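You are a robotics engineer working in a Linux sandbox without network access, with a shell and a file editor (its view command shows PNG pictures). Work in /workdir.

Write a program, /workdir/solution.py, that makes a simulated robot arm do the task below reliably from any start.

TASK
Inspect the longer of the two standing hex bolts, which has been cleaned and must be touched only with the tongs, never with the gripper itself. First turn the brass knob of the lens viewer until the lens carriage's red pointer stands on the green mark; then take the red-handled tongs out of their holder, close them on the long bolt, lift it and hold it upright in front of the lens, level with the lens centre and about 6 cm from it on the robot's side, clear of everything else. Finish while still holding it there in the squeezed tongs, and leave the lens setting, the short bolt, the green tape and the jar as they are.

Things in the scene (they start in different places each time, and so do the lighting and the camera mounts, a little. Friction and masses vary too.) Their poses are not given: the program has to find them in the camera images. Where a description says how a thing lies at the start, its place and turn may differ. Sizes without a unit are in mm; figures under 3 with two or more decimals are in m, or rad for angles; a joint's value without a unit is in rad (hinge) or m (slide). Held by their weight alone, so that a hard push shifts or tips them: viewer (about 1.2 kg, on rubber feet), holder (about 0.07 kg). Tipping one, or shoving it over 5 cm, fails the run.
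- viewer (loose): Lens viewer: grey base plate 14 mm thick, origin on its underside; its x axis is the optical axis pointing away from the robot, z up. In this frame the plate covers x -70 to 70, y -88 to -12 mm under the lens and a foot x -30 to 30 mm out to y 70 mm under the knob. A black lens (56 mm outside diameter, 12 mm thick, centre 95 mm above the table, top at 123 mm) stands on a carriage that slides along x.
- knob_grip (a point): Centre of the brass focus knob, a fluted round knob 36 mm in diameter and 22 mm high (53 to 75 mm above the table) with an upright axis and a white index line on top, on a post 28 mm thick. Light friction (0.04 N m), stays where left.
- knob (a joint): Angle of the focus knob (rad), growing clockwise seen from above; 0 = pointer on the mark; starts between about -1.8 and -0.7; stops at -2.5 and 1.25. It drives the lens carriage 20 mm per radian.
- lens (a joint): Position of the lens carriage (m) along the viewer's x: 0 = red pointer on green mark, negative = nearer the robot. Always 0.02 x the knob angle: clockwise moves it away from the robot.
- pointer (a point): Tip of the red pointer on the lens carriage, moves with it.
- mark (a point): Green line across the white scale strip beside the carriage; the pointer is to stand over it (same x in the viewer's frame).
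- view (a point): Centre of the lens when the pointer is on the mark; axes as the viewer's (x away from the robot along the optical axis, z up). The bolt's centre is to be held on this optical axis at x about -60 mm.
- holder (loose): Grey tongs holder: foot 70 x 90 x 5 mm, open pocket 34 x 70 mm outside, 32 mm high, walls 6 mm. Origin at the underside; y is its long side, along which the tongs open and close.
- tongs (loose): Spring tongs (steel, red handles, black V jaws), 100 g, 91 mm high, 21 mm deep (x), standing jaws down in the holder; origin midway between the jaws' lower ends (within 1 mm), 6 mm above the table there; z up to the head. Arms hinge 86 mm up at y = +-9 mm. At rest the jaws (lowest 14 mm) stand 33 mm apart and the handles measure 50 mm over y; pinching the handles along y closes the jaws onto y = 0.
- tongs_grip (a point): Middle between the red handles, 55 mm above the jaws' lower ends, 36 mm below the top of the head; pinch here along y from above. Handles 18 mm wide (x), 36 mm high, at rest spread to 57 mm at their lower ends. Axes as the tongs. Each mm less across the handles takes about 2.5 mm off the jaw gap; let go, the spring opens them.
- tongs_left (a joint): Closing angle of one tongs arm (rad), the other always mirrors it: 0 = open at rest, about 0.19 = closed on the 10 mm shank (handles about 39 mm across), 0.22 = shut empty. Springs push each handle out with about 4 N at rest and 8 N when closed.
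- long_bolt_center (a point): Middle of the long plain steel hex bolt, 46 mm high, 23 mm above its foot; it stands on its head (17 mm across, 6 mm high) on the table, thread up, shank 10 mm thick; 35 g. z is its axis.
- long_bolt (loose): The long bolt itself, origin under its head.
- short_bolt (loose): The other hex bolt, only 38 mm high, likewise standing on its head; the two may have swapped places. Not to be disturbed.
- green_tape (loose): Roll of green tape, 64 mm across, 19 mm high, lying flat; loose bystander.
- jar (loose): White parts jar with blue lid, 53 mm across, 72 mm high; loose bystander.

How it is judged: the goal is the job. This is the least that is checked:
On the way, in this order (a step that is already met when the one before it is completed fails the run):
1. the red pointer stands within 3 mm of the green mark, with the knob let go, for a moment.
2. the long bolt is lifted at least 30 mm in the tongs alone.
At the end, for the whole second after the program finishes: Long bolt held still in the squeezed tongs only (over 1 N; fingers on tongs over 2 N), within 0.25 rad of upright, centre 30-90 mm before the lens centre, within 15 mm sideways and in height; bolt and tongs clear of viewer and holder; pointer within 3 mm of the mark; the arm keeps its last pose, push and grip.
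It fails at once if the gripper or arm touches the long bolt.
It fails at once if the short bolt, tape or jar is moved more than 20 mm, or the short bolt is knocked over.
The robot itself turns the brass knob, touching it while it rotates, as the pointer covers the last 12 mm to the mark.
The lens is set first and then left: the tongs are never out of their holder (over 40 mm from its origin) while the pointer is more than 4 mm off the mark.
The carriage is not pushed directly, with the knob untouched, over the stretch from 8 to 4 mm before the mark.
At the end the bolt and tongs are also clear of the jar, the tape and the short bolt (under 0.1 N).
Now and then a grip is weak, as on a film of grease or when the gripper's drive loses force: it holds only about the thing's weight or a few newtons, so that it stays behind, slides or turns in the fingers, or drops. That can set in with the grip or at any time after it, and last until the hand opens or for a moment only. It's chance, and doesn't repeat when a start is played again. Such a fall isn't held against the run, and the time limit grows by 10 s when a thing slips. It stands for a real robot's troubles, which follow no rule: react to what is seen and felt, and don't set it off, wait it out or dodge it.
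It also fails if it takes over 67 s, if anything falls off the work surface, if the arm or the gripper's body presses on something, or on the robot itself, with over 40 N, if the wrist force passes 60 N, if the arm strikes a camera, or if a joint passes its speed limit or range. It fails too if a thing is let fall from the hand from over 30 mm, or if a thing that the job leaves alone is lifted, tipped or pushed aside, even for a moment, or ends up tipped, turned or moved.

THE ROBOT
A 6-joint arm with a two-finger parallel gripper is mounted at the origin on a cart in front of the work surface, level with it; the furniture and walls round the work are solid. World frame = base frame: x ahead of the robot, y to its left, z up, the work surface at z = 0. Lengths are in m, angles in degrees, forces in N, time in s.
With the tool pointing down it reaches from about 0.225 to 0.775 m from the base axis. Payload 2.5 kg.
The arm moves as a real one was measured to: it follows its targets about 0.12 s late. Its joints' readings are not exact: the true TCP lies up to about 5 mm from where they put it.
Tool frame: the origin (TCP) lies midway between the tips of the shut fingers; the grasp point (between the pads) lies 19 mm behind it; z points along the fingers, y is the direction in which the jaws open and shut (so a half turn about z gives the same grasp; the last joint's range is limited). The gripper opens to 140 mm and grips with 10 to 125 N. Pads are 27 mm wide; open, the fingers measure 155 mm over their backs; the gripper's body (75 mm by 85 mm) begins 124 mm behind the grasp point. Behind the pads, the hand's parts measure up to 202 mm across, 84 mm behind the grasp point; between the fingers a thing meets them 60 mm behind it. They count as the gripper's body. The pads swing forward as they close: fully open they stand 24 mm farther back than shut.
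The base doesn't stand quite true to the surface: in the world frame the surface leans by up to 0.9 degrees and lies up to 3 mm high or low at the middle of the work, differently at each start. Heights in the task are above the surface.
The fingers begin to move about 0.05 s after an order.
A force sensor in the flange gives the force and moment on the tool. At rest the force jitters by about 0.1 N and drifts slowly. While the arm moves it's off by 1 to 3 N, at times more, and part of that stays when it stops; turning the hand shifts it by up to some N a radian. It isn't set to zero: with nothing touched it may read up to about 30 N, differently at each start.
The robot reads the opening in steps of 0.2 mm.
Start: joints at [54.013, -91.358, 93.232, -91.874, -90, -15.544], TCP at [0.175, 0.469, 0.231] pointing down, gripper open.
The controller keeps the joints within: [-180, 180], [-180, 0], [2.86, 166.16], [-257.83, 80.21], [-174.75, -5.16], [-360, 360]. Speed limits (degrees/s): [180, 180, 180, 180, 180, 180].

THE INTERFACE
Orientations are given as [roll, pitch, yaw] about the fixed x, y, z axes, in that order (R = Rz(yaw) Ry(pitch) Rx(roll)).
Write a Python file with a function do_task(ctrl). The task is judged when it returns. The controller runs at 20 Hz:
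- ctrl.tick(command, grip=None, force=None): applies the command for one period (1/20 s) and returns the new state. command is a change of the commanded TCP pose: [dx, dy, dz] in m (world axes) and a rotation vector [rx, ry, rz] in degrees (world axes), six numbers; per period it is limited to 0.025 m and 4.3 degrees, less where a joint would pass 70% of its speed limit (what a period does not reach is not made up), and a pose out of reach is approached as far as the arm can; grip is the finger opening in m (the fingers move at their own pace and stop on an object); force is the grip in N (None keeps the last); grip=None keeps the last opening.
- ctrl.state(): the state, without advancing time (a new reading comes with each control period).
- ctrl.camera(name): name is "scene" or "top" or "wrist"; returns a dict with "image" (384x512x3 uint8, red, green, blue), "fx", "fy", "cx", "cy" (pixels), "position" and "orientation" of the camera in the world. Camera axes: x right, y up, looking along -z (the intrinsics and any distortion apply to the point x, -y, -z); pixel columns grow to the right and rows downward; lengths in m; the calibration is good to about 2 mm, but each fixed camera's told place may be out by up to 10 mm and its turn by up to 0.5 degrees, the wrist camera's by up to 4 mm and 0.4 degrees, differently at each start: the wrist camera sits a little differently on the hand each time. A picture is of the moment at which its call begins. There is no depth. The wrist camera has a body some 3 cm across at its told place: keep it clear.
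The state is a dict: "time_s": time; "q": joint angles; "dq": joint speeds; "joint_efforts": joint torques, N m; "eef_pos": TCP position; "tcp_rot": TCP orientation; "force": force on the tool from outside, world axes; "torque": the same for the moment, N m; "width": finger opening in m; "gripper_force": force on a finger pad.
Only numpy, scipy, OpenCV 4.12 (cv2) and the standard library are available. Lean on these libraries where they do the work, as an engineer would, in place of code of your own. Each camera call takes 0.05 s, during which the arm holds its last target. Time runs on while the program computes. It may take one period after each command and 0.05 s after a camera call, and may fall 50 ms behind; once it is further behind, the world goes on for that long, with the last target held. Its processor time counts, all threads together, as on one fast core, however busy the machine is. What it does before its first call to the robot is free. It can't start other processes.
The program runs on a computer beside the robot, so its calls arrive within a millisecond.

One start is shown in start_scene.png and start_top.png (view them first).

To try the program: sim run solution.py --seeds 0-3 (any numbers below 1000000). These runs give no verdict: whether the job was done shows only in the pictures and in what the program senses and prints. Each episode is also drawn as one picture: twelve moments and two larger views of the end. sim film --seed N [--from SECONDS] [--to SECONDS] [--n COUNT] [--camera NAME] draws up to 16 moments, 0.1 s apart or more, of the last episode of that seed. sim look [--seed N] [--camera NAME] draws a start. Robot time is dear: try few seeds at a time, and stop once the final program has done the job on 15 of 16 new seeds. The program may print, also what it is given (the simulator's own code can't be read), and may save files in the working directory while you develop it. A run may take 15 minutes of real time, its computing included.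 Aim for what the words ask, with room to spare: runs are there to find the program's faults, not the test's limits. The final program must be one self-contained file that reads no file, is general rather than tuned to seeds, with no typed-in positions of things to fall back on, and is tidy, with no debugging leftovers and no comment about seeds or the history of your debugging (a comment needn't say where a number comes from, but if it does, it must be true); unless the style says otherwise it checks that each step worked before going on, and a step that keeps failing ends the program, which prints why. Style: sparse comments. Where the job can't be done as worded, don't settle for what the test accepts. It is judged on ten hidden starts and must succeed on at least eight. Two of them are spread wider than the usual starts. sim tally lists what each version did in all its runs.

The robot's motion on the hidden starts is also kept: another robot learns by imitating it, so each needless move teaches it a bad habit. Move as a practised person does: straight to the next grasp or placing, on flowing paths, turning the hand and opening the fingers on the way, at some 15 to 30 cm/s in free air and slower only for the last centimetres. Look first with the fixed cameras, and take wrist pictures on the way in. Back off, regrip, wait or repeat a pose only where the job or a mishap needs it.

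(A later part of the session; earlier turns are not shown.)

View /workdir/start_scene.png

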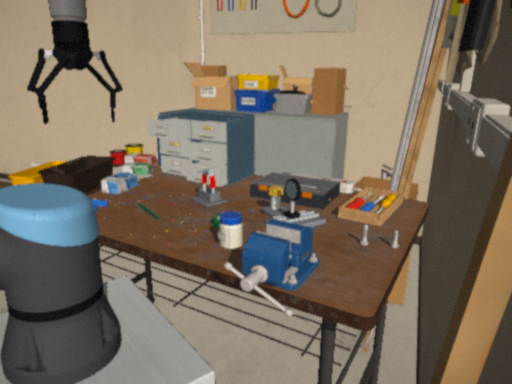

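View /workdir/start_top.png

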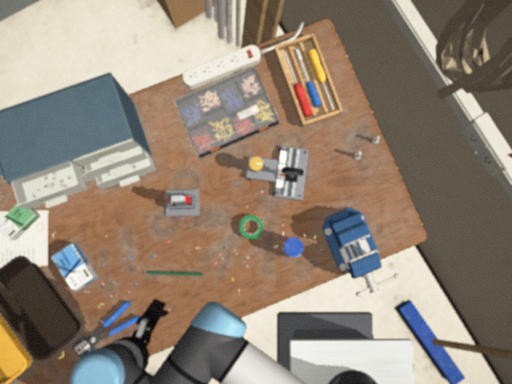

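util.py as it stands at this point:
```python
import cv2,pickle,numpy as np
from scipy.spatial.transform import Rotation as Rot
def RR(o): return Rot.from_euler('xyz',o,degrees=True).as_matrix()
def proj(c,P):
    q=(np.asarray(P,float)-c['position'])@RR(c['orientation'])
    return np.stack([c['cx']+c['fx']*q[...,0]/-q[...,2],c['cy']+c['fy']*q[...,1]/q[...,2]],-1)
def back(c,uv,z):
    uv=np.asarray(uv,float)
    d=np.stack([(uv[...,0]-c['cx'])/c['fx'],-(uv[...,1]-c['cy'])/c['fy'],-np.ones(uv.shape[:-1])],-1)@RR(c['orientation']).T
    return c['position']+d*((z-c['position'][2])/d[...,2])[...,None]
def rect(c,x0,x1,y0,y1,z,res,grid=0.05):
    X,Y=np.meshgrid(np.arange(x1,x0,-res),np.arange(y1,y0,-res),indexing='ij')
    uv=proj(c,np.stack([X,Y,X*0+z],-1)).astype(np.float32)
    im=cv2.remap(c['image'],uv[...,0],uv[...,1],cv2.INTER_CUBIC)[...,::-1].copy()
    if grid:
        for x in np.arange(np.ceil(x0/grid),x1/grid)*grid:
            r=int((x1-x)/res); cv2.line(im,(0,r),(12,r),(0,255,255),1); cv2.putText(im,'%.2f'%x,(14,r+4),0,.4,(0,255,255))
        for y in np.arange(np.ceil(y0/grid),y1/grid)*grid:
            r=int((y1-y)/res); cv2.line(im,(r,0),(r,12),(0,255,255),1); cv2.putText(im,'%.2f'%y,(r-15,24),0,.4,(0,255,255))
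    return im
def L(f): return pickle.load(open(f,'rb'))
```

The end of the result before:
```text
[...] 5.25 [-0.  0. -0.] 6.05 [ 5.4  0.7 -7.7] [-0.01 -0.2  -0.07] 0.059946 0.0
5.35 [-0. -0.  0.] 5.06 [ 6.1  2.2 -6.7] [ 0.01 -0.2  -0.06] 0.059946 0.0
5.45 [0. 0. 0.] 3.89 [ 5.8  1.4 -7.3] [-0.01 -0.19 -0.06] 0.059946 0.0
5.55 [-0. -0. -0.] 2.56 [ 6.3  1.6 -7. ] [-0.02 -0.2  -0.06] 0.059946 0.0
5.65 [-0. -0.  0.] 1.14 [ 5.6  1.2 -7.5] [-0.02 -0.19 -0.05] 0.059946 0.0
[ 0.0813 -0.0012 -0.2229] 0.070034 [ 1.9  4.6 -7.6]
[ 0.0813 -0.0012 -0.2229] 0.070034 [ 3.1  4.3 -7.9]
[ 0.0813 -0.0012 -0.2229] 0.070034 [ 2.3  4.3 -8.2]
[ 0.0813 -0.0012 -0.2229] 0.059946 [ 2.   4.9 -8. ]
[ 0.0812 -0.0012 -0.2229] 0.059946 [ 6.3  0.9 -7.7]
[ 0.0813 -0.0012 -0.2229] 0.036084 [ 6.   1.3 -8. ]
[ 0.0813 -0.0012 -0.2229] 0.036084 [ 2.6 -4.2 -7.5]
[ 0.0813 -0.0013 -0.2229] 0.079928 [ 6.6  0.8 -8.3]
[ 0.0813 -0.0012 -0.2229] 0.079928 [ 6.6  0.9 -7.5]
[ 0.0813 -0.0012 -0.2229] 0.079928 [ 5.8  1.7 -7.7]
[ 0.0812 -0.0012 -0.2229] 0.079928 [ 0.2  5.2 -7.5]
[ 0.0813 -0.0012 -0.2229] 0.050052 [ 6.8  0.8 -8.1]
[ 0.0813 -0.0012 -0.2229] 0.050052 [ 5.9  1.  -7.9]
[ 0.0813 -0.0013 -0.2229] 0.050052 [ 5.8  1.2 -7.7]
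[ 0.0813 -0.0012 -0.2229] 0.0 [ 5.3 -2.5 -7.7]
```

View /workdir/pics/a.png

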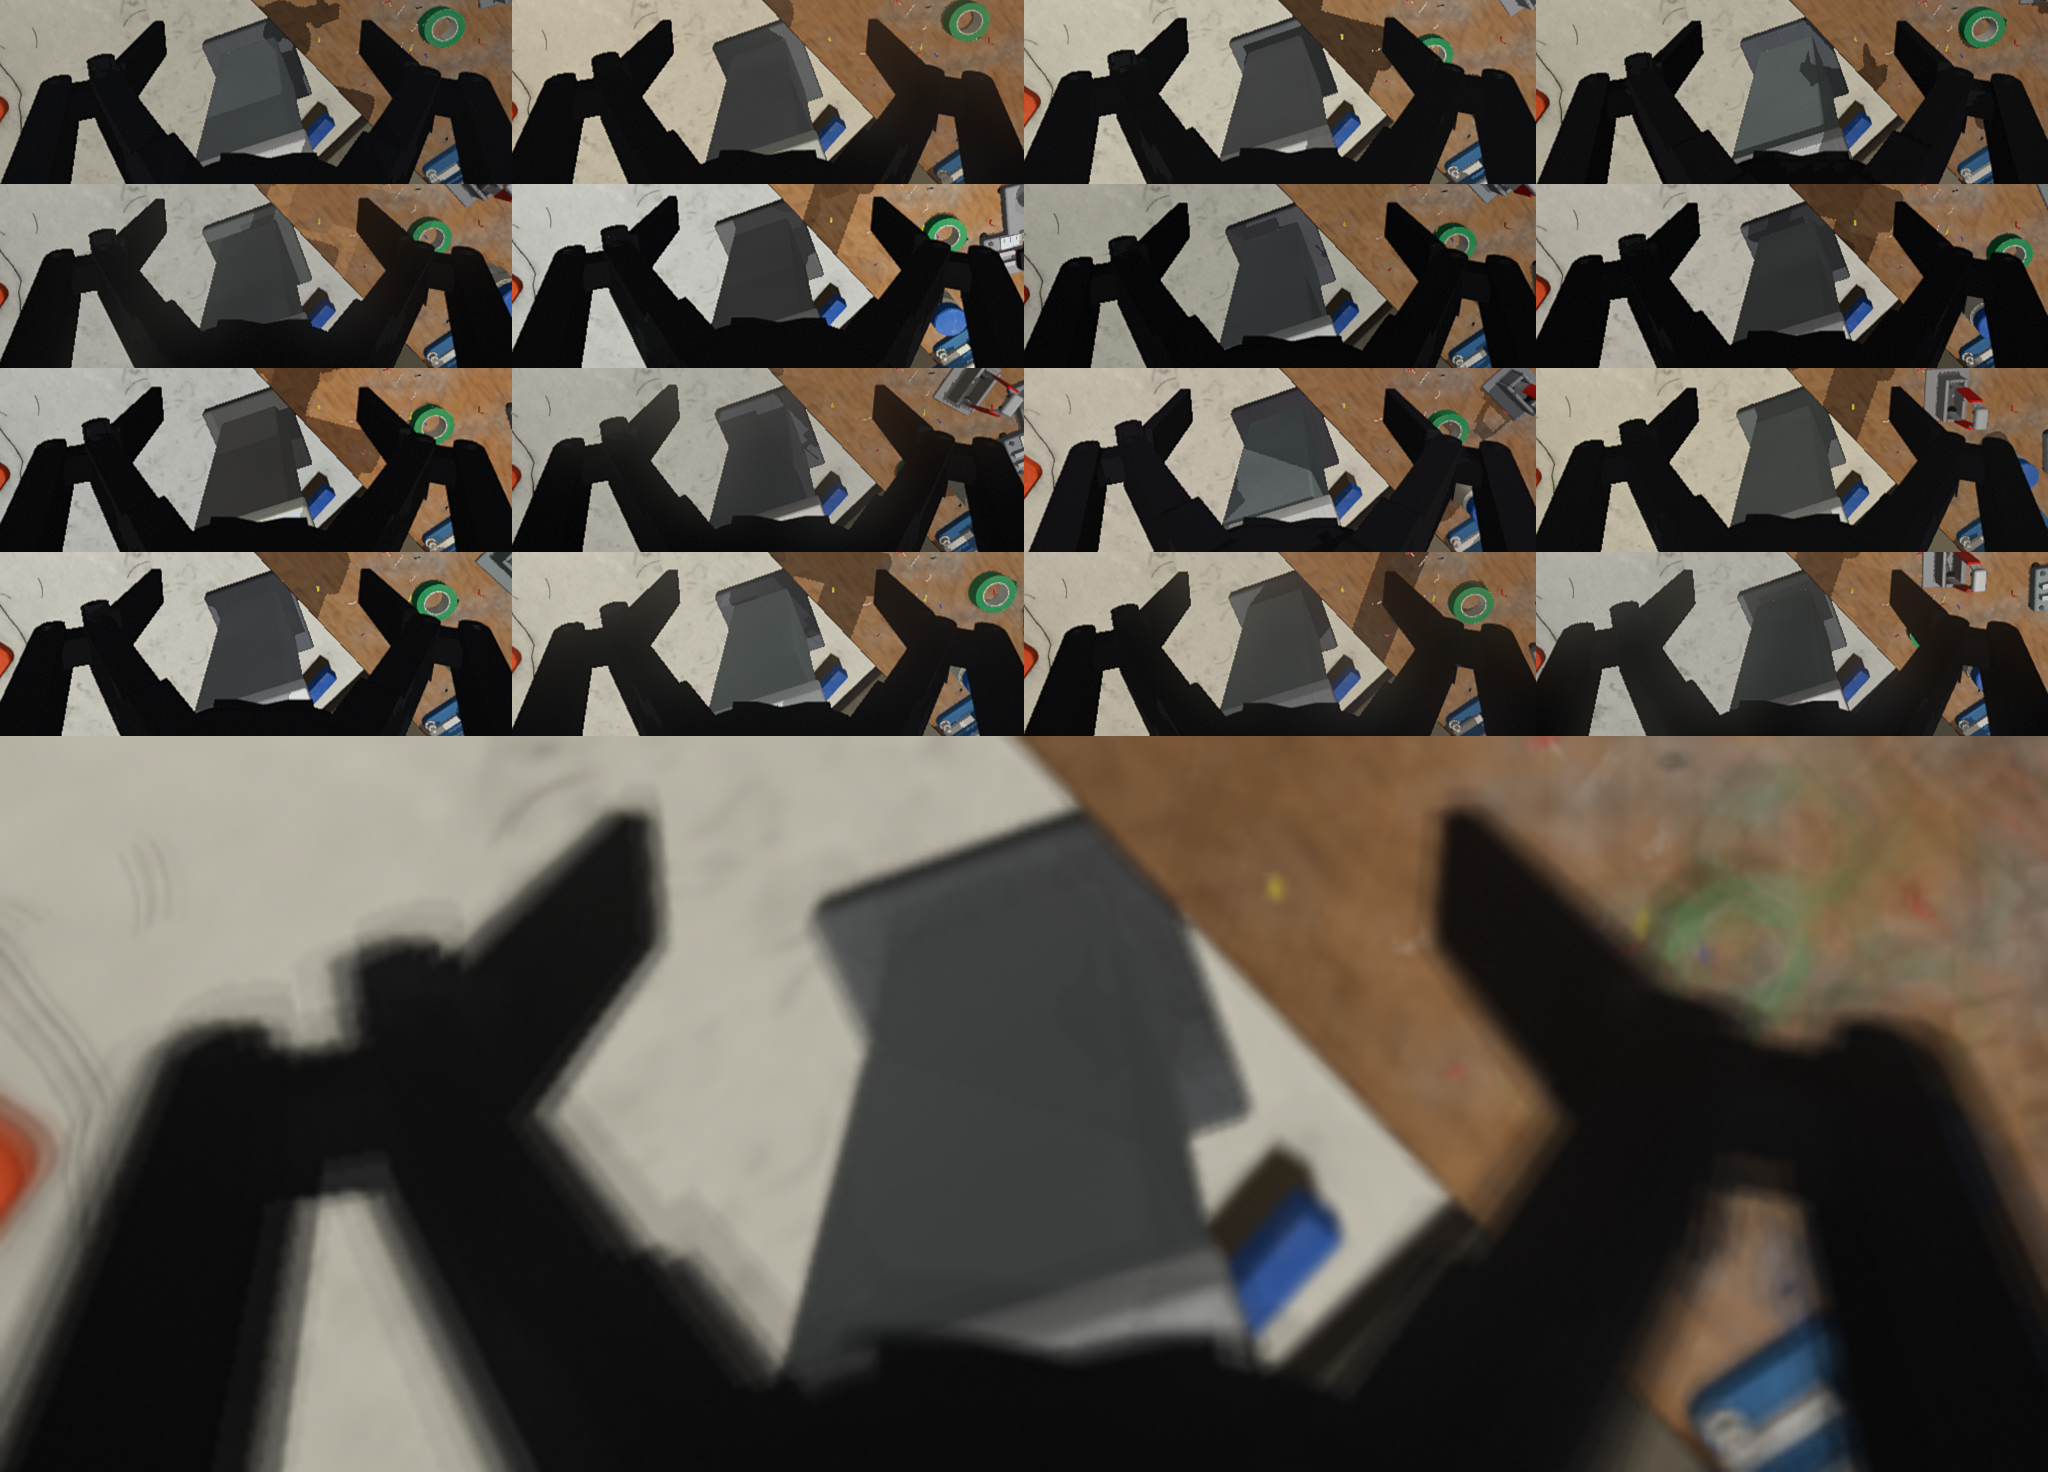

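```bash
cd /workdir; cat >> util.py <<'E'
def fixcam(c,x):
    R=RR(c['orientation']); Rt=RR(c['state']['tcp_rot']); c=dict(c); x=np.array(x)
    c['position']=c['position']+Rt@x[:3]*1e-3; c['orientation']=Rot.from_matrix(Rt@Rot.from_rotvec(x[3:6],degrees=True).as_matrix()@Rt.T@R).as_euler('xyz',degrees=True)
    return c
def crop(c,P,h=50,s=5):
    u,v=np.round(proj(c,P)).astype(int); im=cv2.copyMakeBorder(c['image'],200,200,200,200,0)[v+200-h:v+200+h,u+200-h:u+200+h,::-1]
    return cv2.resize(im,None,fx=s,fy=s,interpolation=cv2.INTER_CUBIC)
def tile(ims,n):
    ims=list(ims)+[ims[0]*0]*(-len(ims)%n)
    return np.vstack([np.hstack(ims[i:i+n]) for i in range(0,len(ims),n)])
E
python3 -c "
from util import *
o,l=L('data/survey0.pkl'); o=[fixcam(c,[.86,-3.23,3.26,-.5,.13,-.03]) for c in o]
cv2.imwrite('pics/a.png',tile([crop(o[k],[.525,.34,.04]) for k in (0,1,2,3,5,8,9,10)]+[crop(o[k],[.605,.2,.02]) for k in (3,4,5,8)],4))
"
```

View /workdir/pics/a.png

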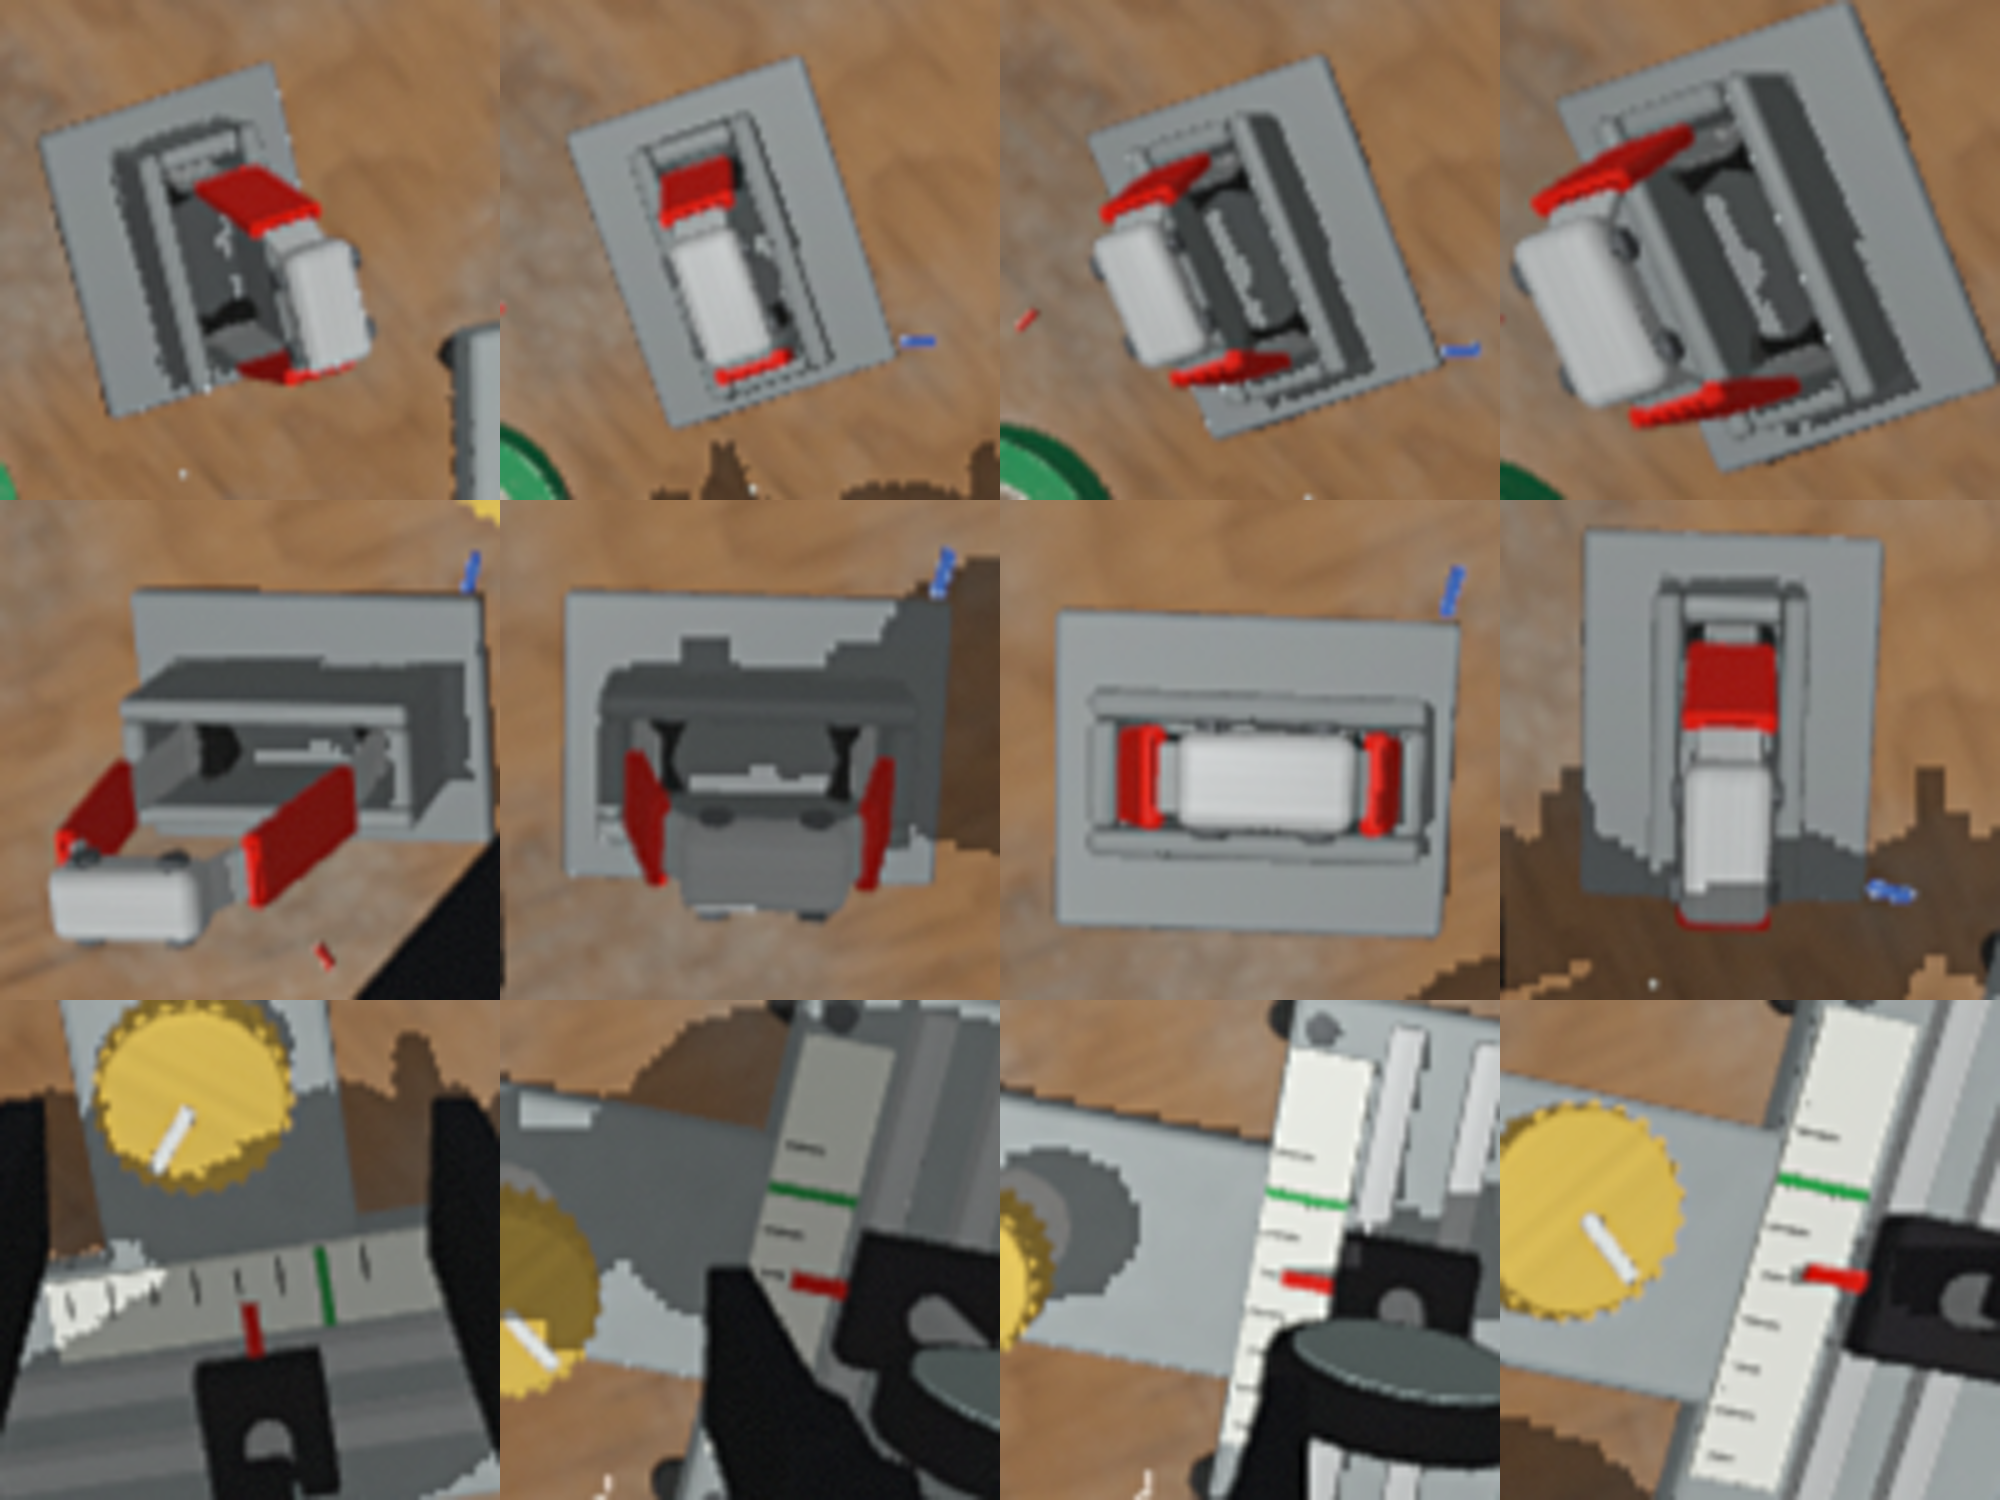

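```bash
cd /workdir; cat > geom.py <<'E'
from util import *
from scipy.optimize import least_squares
import itertools
o,l=L('data/survey0.pkl'); o=[fixcam(c,[.86,-3.23,3.26,-.5,.13,-.03]) for c in o]
A=np.linspace(0,2*np.pi,16,endpoint=False); D=np.c_[np.cos(A),np.sin(A)]
def score(im,k):
    r,g,b=np.moveaxis(im.astype(np.float32)+4,-1,0)
    return {'red':(r-g)/r-.55,'yellow':(2*g-r-b)/r-.14,'green':(g-r)/g-.2,'grey':np.minimum(.25-(r-b)/r,g-40)}[k]
def blob(c,P,k,m=8):
    uv=proj(c,P); lo=np.floor(uv.min(0)-m).astype(int); hi=np.ceil(uv.max(0)+m).astype(int)
    if lo.min()<0 or hi[0]>511 or hi[1]>383: return
    s=cv2.resize(score(c['image'][lo[1]:hi[1],lo[0]:hi[0]],k),None,fx=4,fy=4)>0
    n,lab,st,cen=cv2.connectedComponentsWithStats(s.astype(np.uint8))
    if n<2: return
    cen=(cen+.5)/4-.5+lo
    sc=st[1:,4]/(1+np.sum((cen[1:]-uv.mean(0))**2,1)/16)
    pts=(np.argwhere(lab==1+sc.argmax())[:,::-1]+.5)/4-.5+lo
    return (pts@D.T).max(0)+.12
def box(x,y,z): return np.array(list(itertools.product(x,y,z)),float)
def cyl(r,zs,c=(0,0)):
    a=np.linspace(0,2*np.pi,36,endpoint=False); return np.array([[c[0]+r*np.cos(t),c[1]+r*np.sin(t),z] for t in a for z in zs])
def place(P,x): return (P@Rot.from_euler('z',x[3],degrees=True).as_matrix().T+x[:3])*1e-3
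def fit(model,x0,views,sig):
    x=np.array(x0,float); x0=x.copy()
    for it in range(2):
        obs=[(k,i,blob(o[k],P,col)) for k in views for i,(col,P) in enumerate(model(x))]
        obs=[b for b in obs if b[2] is not None]
        def res(x):
            M=model(x); return np.concatenate([(proj(o[k],M[i][1])@D.T).max(0)-h for k,i,h in obs]+[(x-x0)/sig*.3])
        s=least_squares(res,x,loss='cauchy',f_scale=.5); x=s.x
    print(np.round(x,1)); print([(k,i,round(float(np.sqrt(np.mean(r**2))),2)) for (k,i,h),r in zip(obs,s.fun[:16*len(obs)].reshape(-1,16))])
    return x
def viewer(x):
    r,ky,m0,m1,mz,px,p0,p1,pz0,pz1,pw,mw=x[4:]
    return [('yellow',place(cyl(r,[53,75],(0,ky)),x)),('green',place(box([-mw,mw],[m0,m1],[mz]),x)),('red',place(box([px-pw,px+pw],[p0,p1],[pz0,pz1]),x))]
xv=fit(viewer,[613,213,2,-11,18.5,45,-31,-13,15,-20,-34,-20,19,21,1.5,1],[0,1,2,3,4,5,7,8,9,11],np.array([50,50,50,50,3,.01]+[10]*10))
def tongs(x):
    hx,z0,z1,yo0,yo1,t=x[4:]
    return [('red',place(np.r_[box([-hx,hx],[s*yo0,s*(yo0-t)],[z0]),box([-hx,hx],[s*yo1,s*(yo1-t)],[z1])],x)) for s in(1,-1)]
fit(tongs,[525,342,8,-1,9,37,73,28.5,21.5,4],[0,1,2,3,5,7,8,9],np.array([50,50,50,50,3,.01,5,5,5,5]))
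for p in ([572,-25],[598,-110]):
    fit(lambda x:[('grey',place(np.r_[cyl(x[5],[0,6]),cyl(x[6],[x[4]])],x))],[*p,1,0,42,9,5],[5,11,12,13],np.array([50,50,50,1,50,2,2]))
for z in (.0155,):
  ims=[]
  for k in (5,7,8,11):
    X,Y=np.meshgrid(np.arange(100,-100,-.25),np.arange(100,-100,-.25),indexing='ij')
    uv=proj(o[k],place(np.stack([X,Y,X*0+14],-1),xv)).astype(np.float32)
    im=cv2.remap(o[k]['image'],uv[...,0],uv[...,1],cv2.INTER_CUBIC)[...,::-1].copy()
    cv2.rectangle(im,(400+48,400-280),(400+352,400+280),(255,0,0));cv2.rectangle(im,(400-280,400-120),(400+48,400+120),(255,0,0));ims.append(im)
cv2.imwrite('pics/a.png',tile(ims,2))
E
python3 geom.py
```

View /workdir/pics/a.png

```text
[615.4 212.    4.1   4.9  18.3  45.  -35.3 -15.5  16.1 -18.4 -30.6 -19.4
  23.7  26.1   2.1   3.3]
[(0, 0, 0.75), (0, 1, 1.36), (0, 2, 0.67), (1, 0, 0.41), (1, 1, 1.44), (1, 2, 1.59), (2, 0, 0.39), (2, 1, 1.32), (2, 2, 0.7), (3, 0, 0.47), (3, 1, 1.77), (3, 2, 0.91), (4, 0, 0.25), (4, 1, 1.73), (4, 2, 0.8), (5, 0, 0.4), (5, 1, 1.65), (5, 2, 0.84), (7, 0, 0.31), (7, 1, 1.69), (7, 2, 0.86), (8, 0, 0.43), (8, 1, 2.1), (8, 2, 0.82), (9, 1, 2.3), (9, 2, 0.94), (11, 1, 1.37), (11, 2, 2.32)]
[519.2 338.8  14.5  -1.8   8.4  37.   69.2  27.3  21.    3. ]
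[(0, 0, 0.3), (0, 1, 4.02), (1, 0, 0.29), (1, 1, 0.31), (2, 0, 0.37), (2, 1, 0.32), (3, 0, 0.42), (3, 1, 0.44), (5, 0, 3.31), (5, 1, 0.25), (7, 0, 0.41), (7, 1, 0.38), (8, 0, 0.36), (8, 1, 0.34), (9, 0, 0.42), (9, 1, 0.56)]
[563.2 -25.9   2.5   0.   36.6   9.4   4.5]
[(5, 0, 0.24), (11, 0, 0.35), (12, 0, 0.32), (13, 0, 0.29)]
[ 593.4 -108.7    2.    -0.    41.9    9.5    5.3]
[(5, 0, 10.75), (11, 0, 0.37), (12, 0, 0.3), (13, 0, 0.33)]
```

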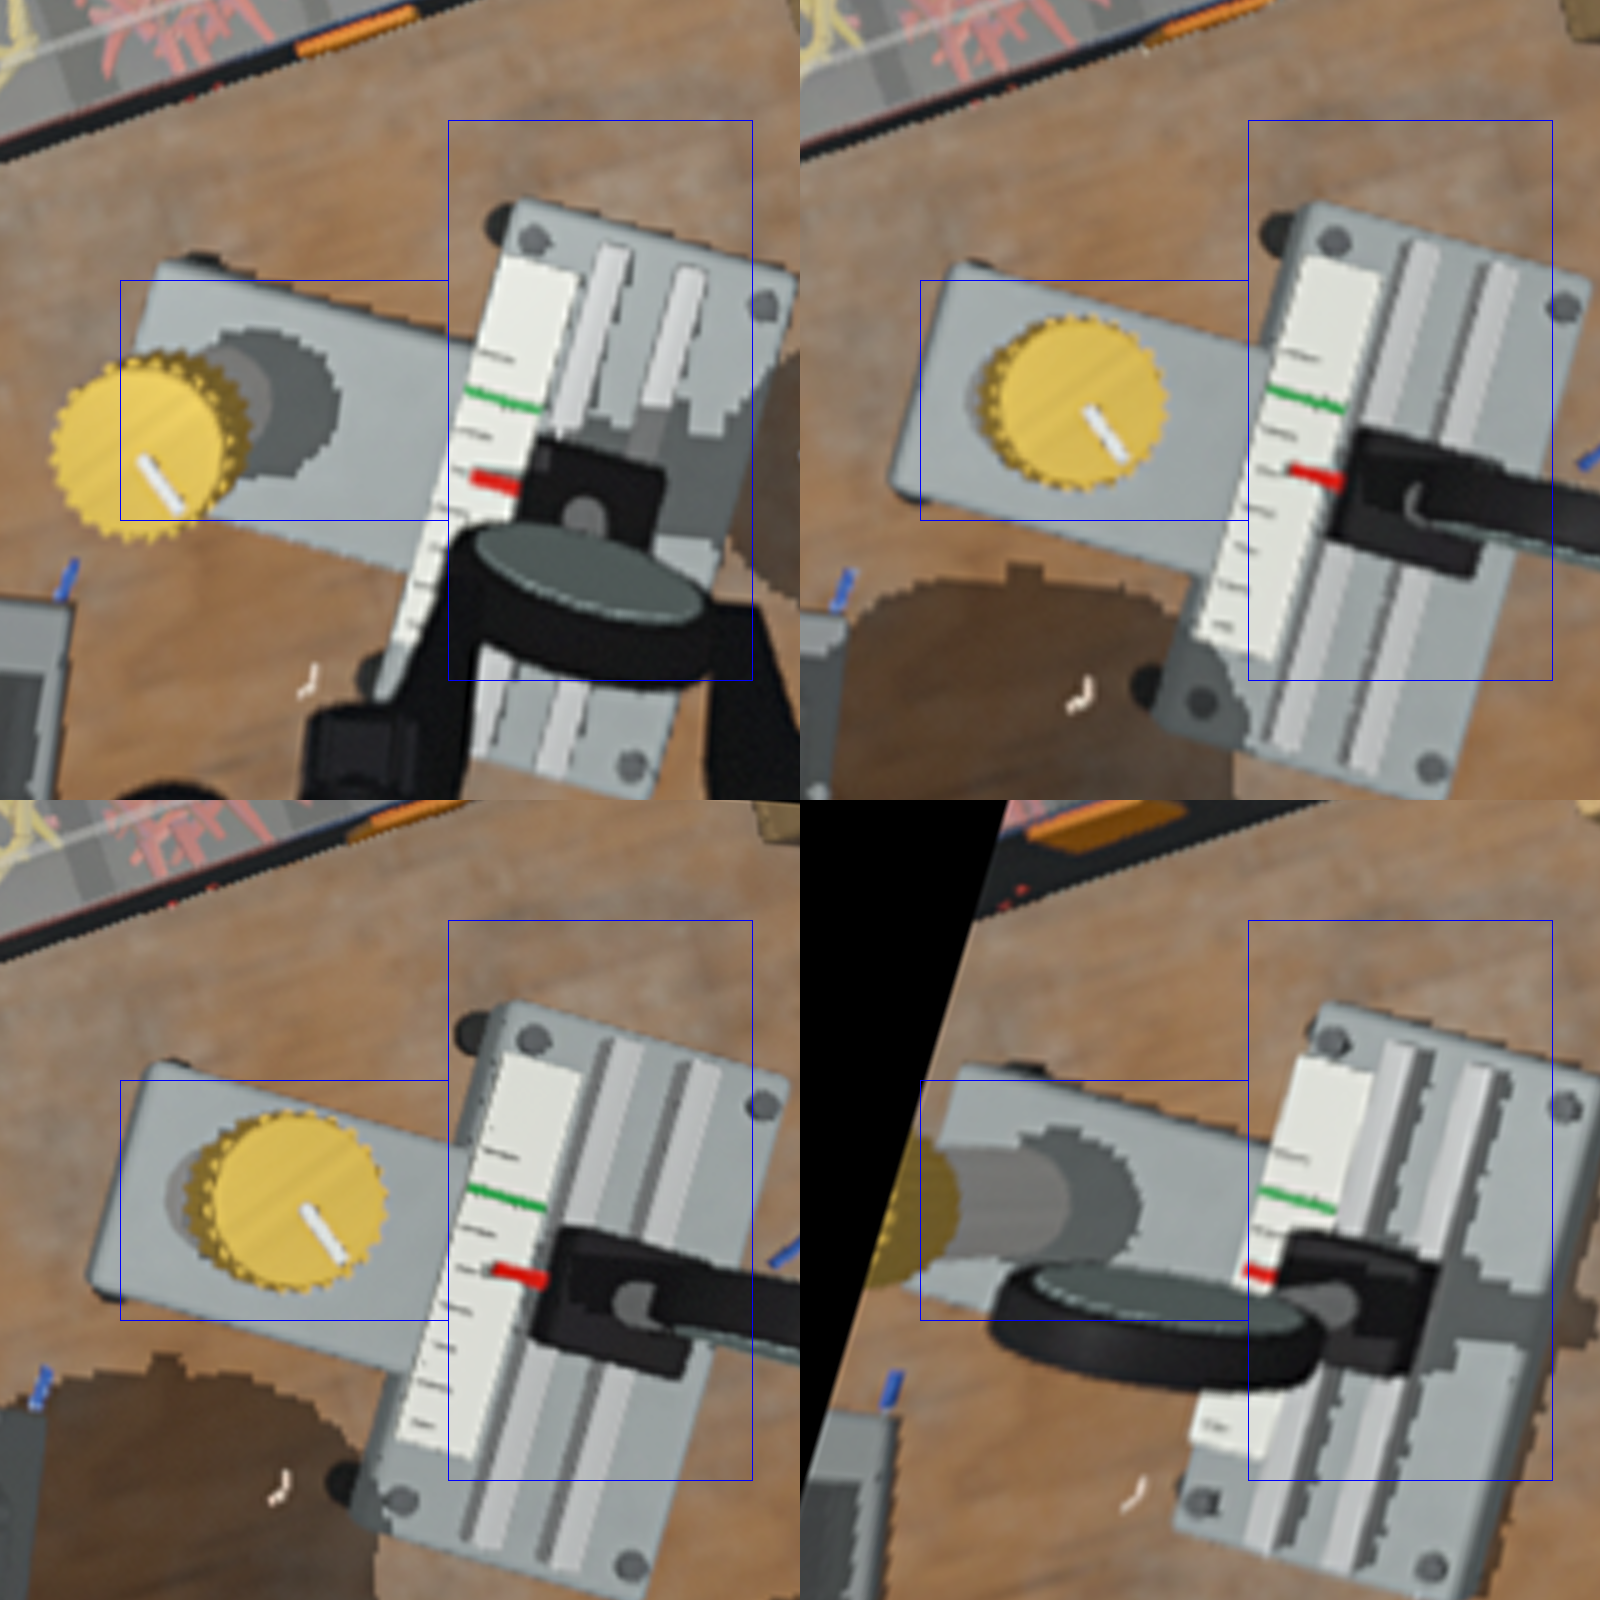

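```bash
cd /workdir; python3 - <<'E'
s=open('geom.py').read()
s=s.replace("pw,mw=x[4:]","pw,mw,mx=x[4:]").replace("box([-mw,mw],","box([mx-mw,mx+mw],")
s=s.replace("[613,213,2,-11,18.5,45,-31,-13,15,-20,-34,-20,19,21,1.5,1]","[611,216,3,-11,18.5,42,-33,-13,15,0,-34,-20,22,24,1.5,1,20]").replace("[50,50,50,50,3,.01]+[10]*10","[50,50,50,50,3,.01]+[10]*11")
s=s.replace("(400+48,400-280),(400+352,400+280),(255,0,0));","(400+48,400-280),(400+352,400+280),(255,0,0));cv2.line(im,(600,0),(600,800),(0,255,255));")
s+='''
ims=[]
xt=fit(tongs,[519,339,10,-1,9,37,73,28.5,21.5,4],[1,2,3,7,8,9],np.array([50,50,50,50,3,.01,5,5,5,5]))
for k in (0,2,3,5,8,9):
    P=np.array([.52,.34,.05]);im=crop(o[k],P,40,6); c0=np.round(proj(o[k],P))-40
    for col,Q in tongs(xt): cv2.polylines(im,[cv2.convexHull(((proj(o[k],Q)-c0+.5)*6-.5).astype(np.int32))],True,(0,255,0))
    ims.append(im)
for k,P in ((5,[.563,-.026,.02]),(5,[.593,-.109,.02]),(12,[.563,-.026,.02]),(12,[.593,-.109,.02]),(13,[.563,-.026,.02]),(13,[.593,-.109,.02])): ims.append(crop(o[k],np.array(P),24,10))
cv2.imwrite('pics/b.png',tile(ims,4))
'''
open('geom.py','w').write(s)
E
python3 geom.py
```

View /workdir/pics/a.png

View /workdir/pics/b.png

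```text
[603.7 215.6   4.  -10.7  18.3  42.  -36.4 -15.8  15.6   1.2 -36.3 -24.9
  22.8  26.3   1.3   1.2  19.3]
[(0, 0, 0.72), (0, 1, 0.28), (0, 2, 0.31), (1, 0, 0.4), (1, 1, 0.19), (1, 2, 1.48), (2, 0, 0.37), (2, 1, 0.16), (2, 2, 0.24), (3, 0, 0.49), (3, 1, 0.35), (3, 2, 0.31), (4, 0, 0.27), (4, 1, 0.24), (4, 2, 0.15), (5, 0, 0.41), (5, 1, 0.19), (5, 2, 0.23), (7, 0, 0.27), (7, 1, 0.13), (7, 2, 0.46), (8, 0, 0.44), (8, 1, 0.22), (8, 2, 0.42), (9, 1, 0.34), (9, 2, 0.49), (11, 1, 0.56), (11, 2, 2.45)]
[519.2 338.8  14.5  -1.8   8.4  37.   69.2  27.3  21.    3. ]
[(0, 0, 0.3), (0, 1, 4.02), (1, 0, 0.29), (1, 1, 0.31), (2, 0, 0.37), (2, 1, 0.32), (3, 0, 0.42), (3, 1, 0.44), (5, 0, 3.31), (5, 1, 0.25), (7, 0, 0.41), (7, 1, 0.38), (8, 0, 0.36), (8, 1, 0.34), (9, 0, 0.42), (9, 1, 0.56)]
[563.2 -25.9   2.5   0.   36.6   9.4   4.5]
[(5, 0, 0.24), (11, 0, 0.35), (12, 0, 0.32), (13, 0, 0.29)]
[ 593.4 -108.7    2.    -0.    41.9    9.5    5.3]
[(5, 0, 10.75), (11, 0, 0.37), (12, 0, 0.3), (13, 0, 0.33)]
[519.2 338.7  14.5  -1.8   8.4  37.   69.2  27.3  21.    3. ]
[(1, 0, 0.29), (1, 1, 0.33), (2, 0, 0.39), (2, 1, 0.32), (3, 0, 0.42), (3, 1, 0.41), (7, 0, 0.41), (7, 1, 0.38), (8, 0, 0.34), (8, 1, 0.34), (9, 0, 0.4), (9, 1, 0.6)]
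```

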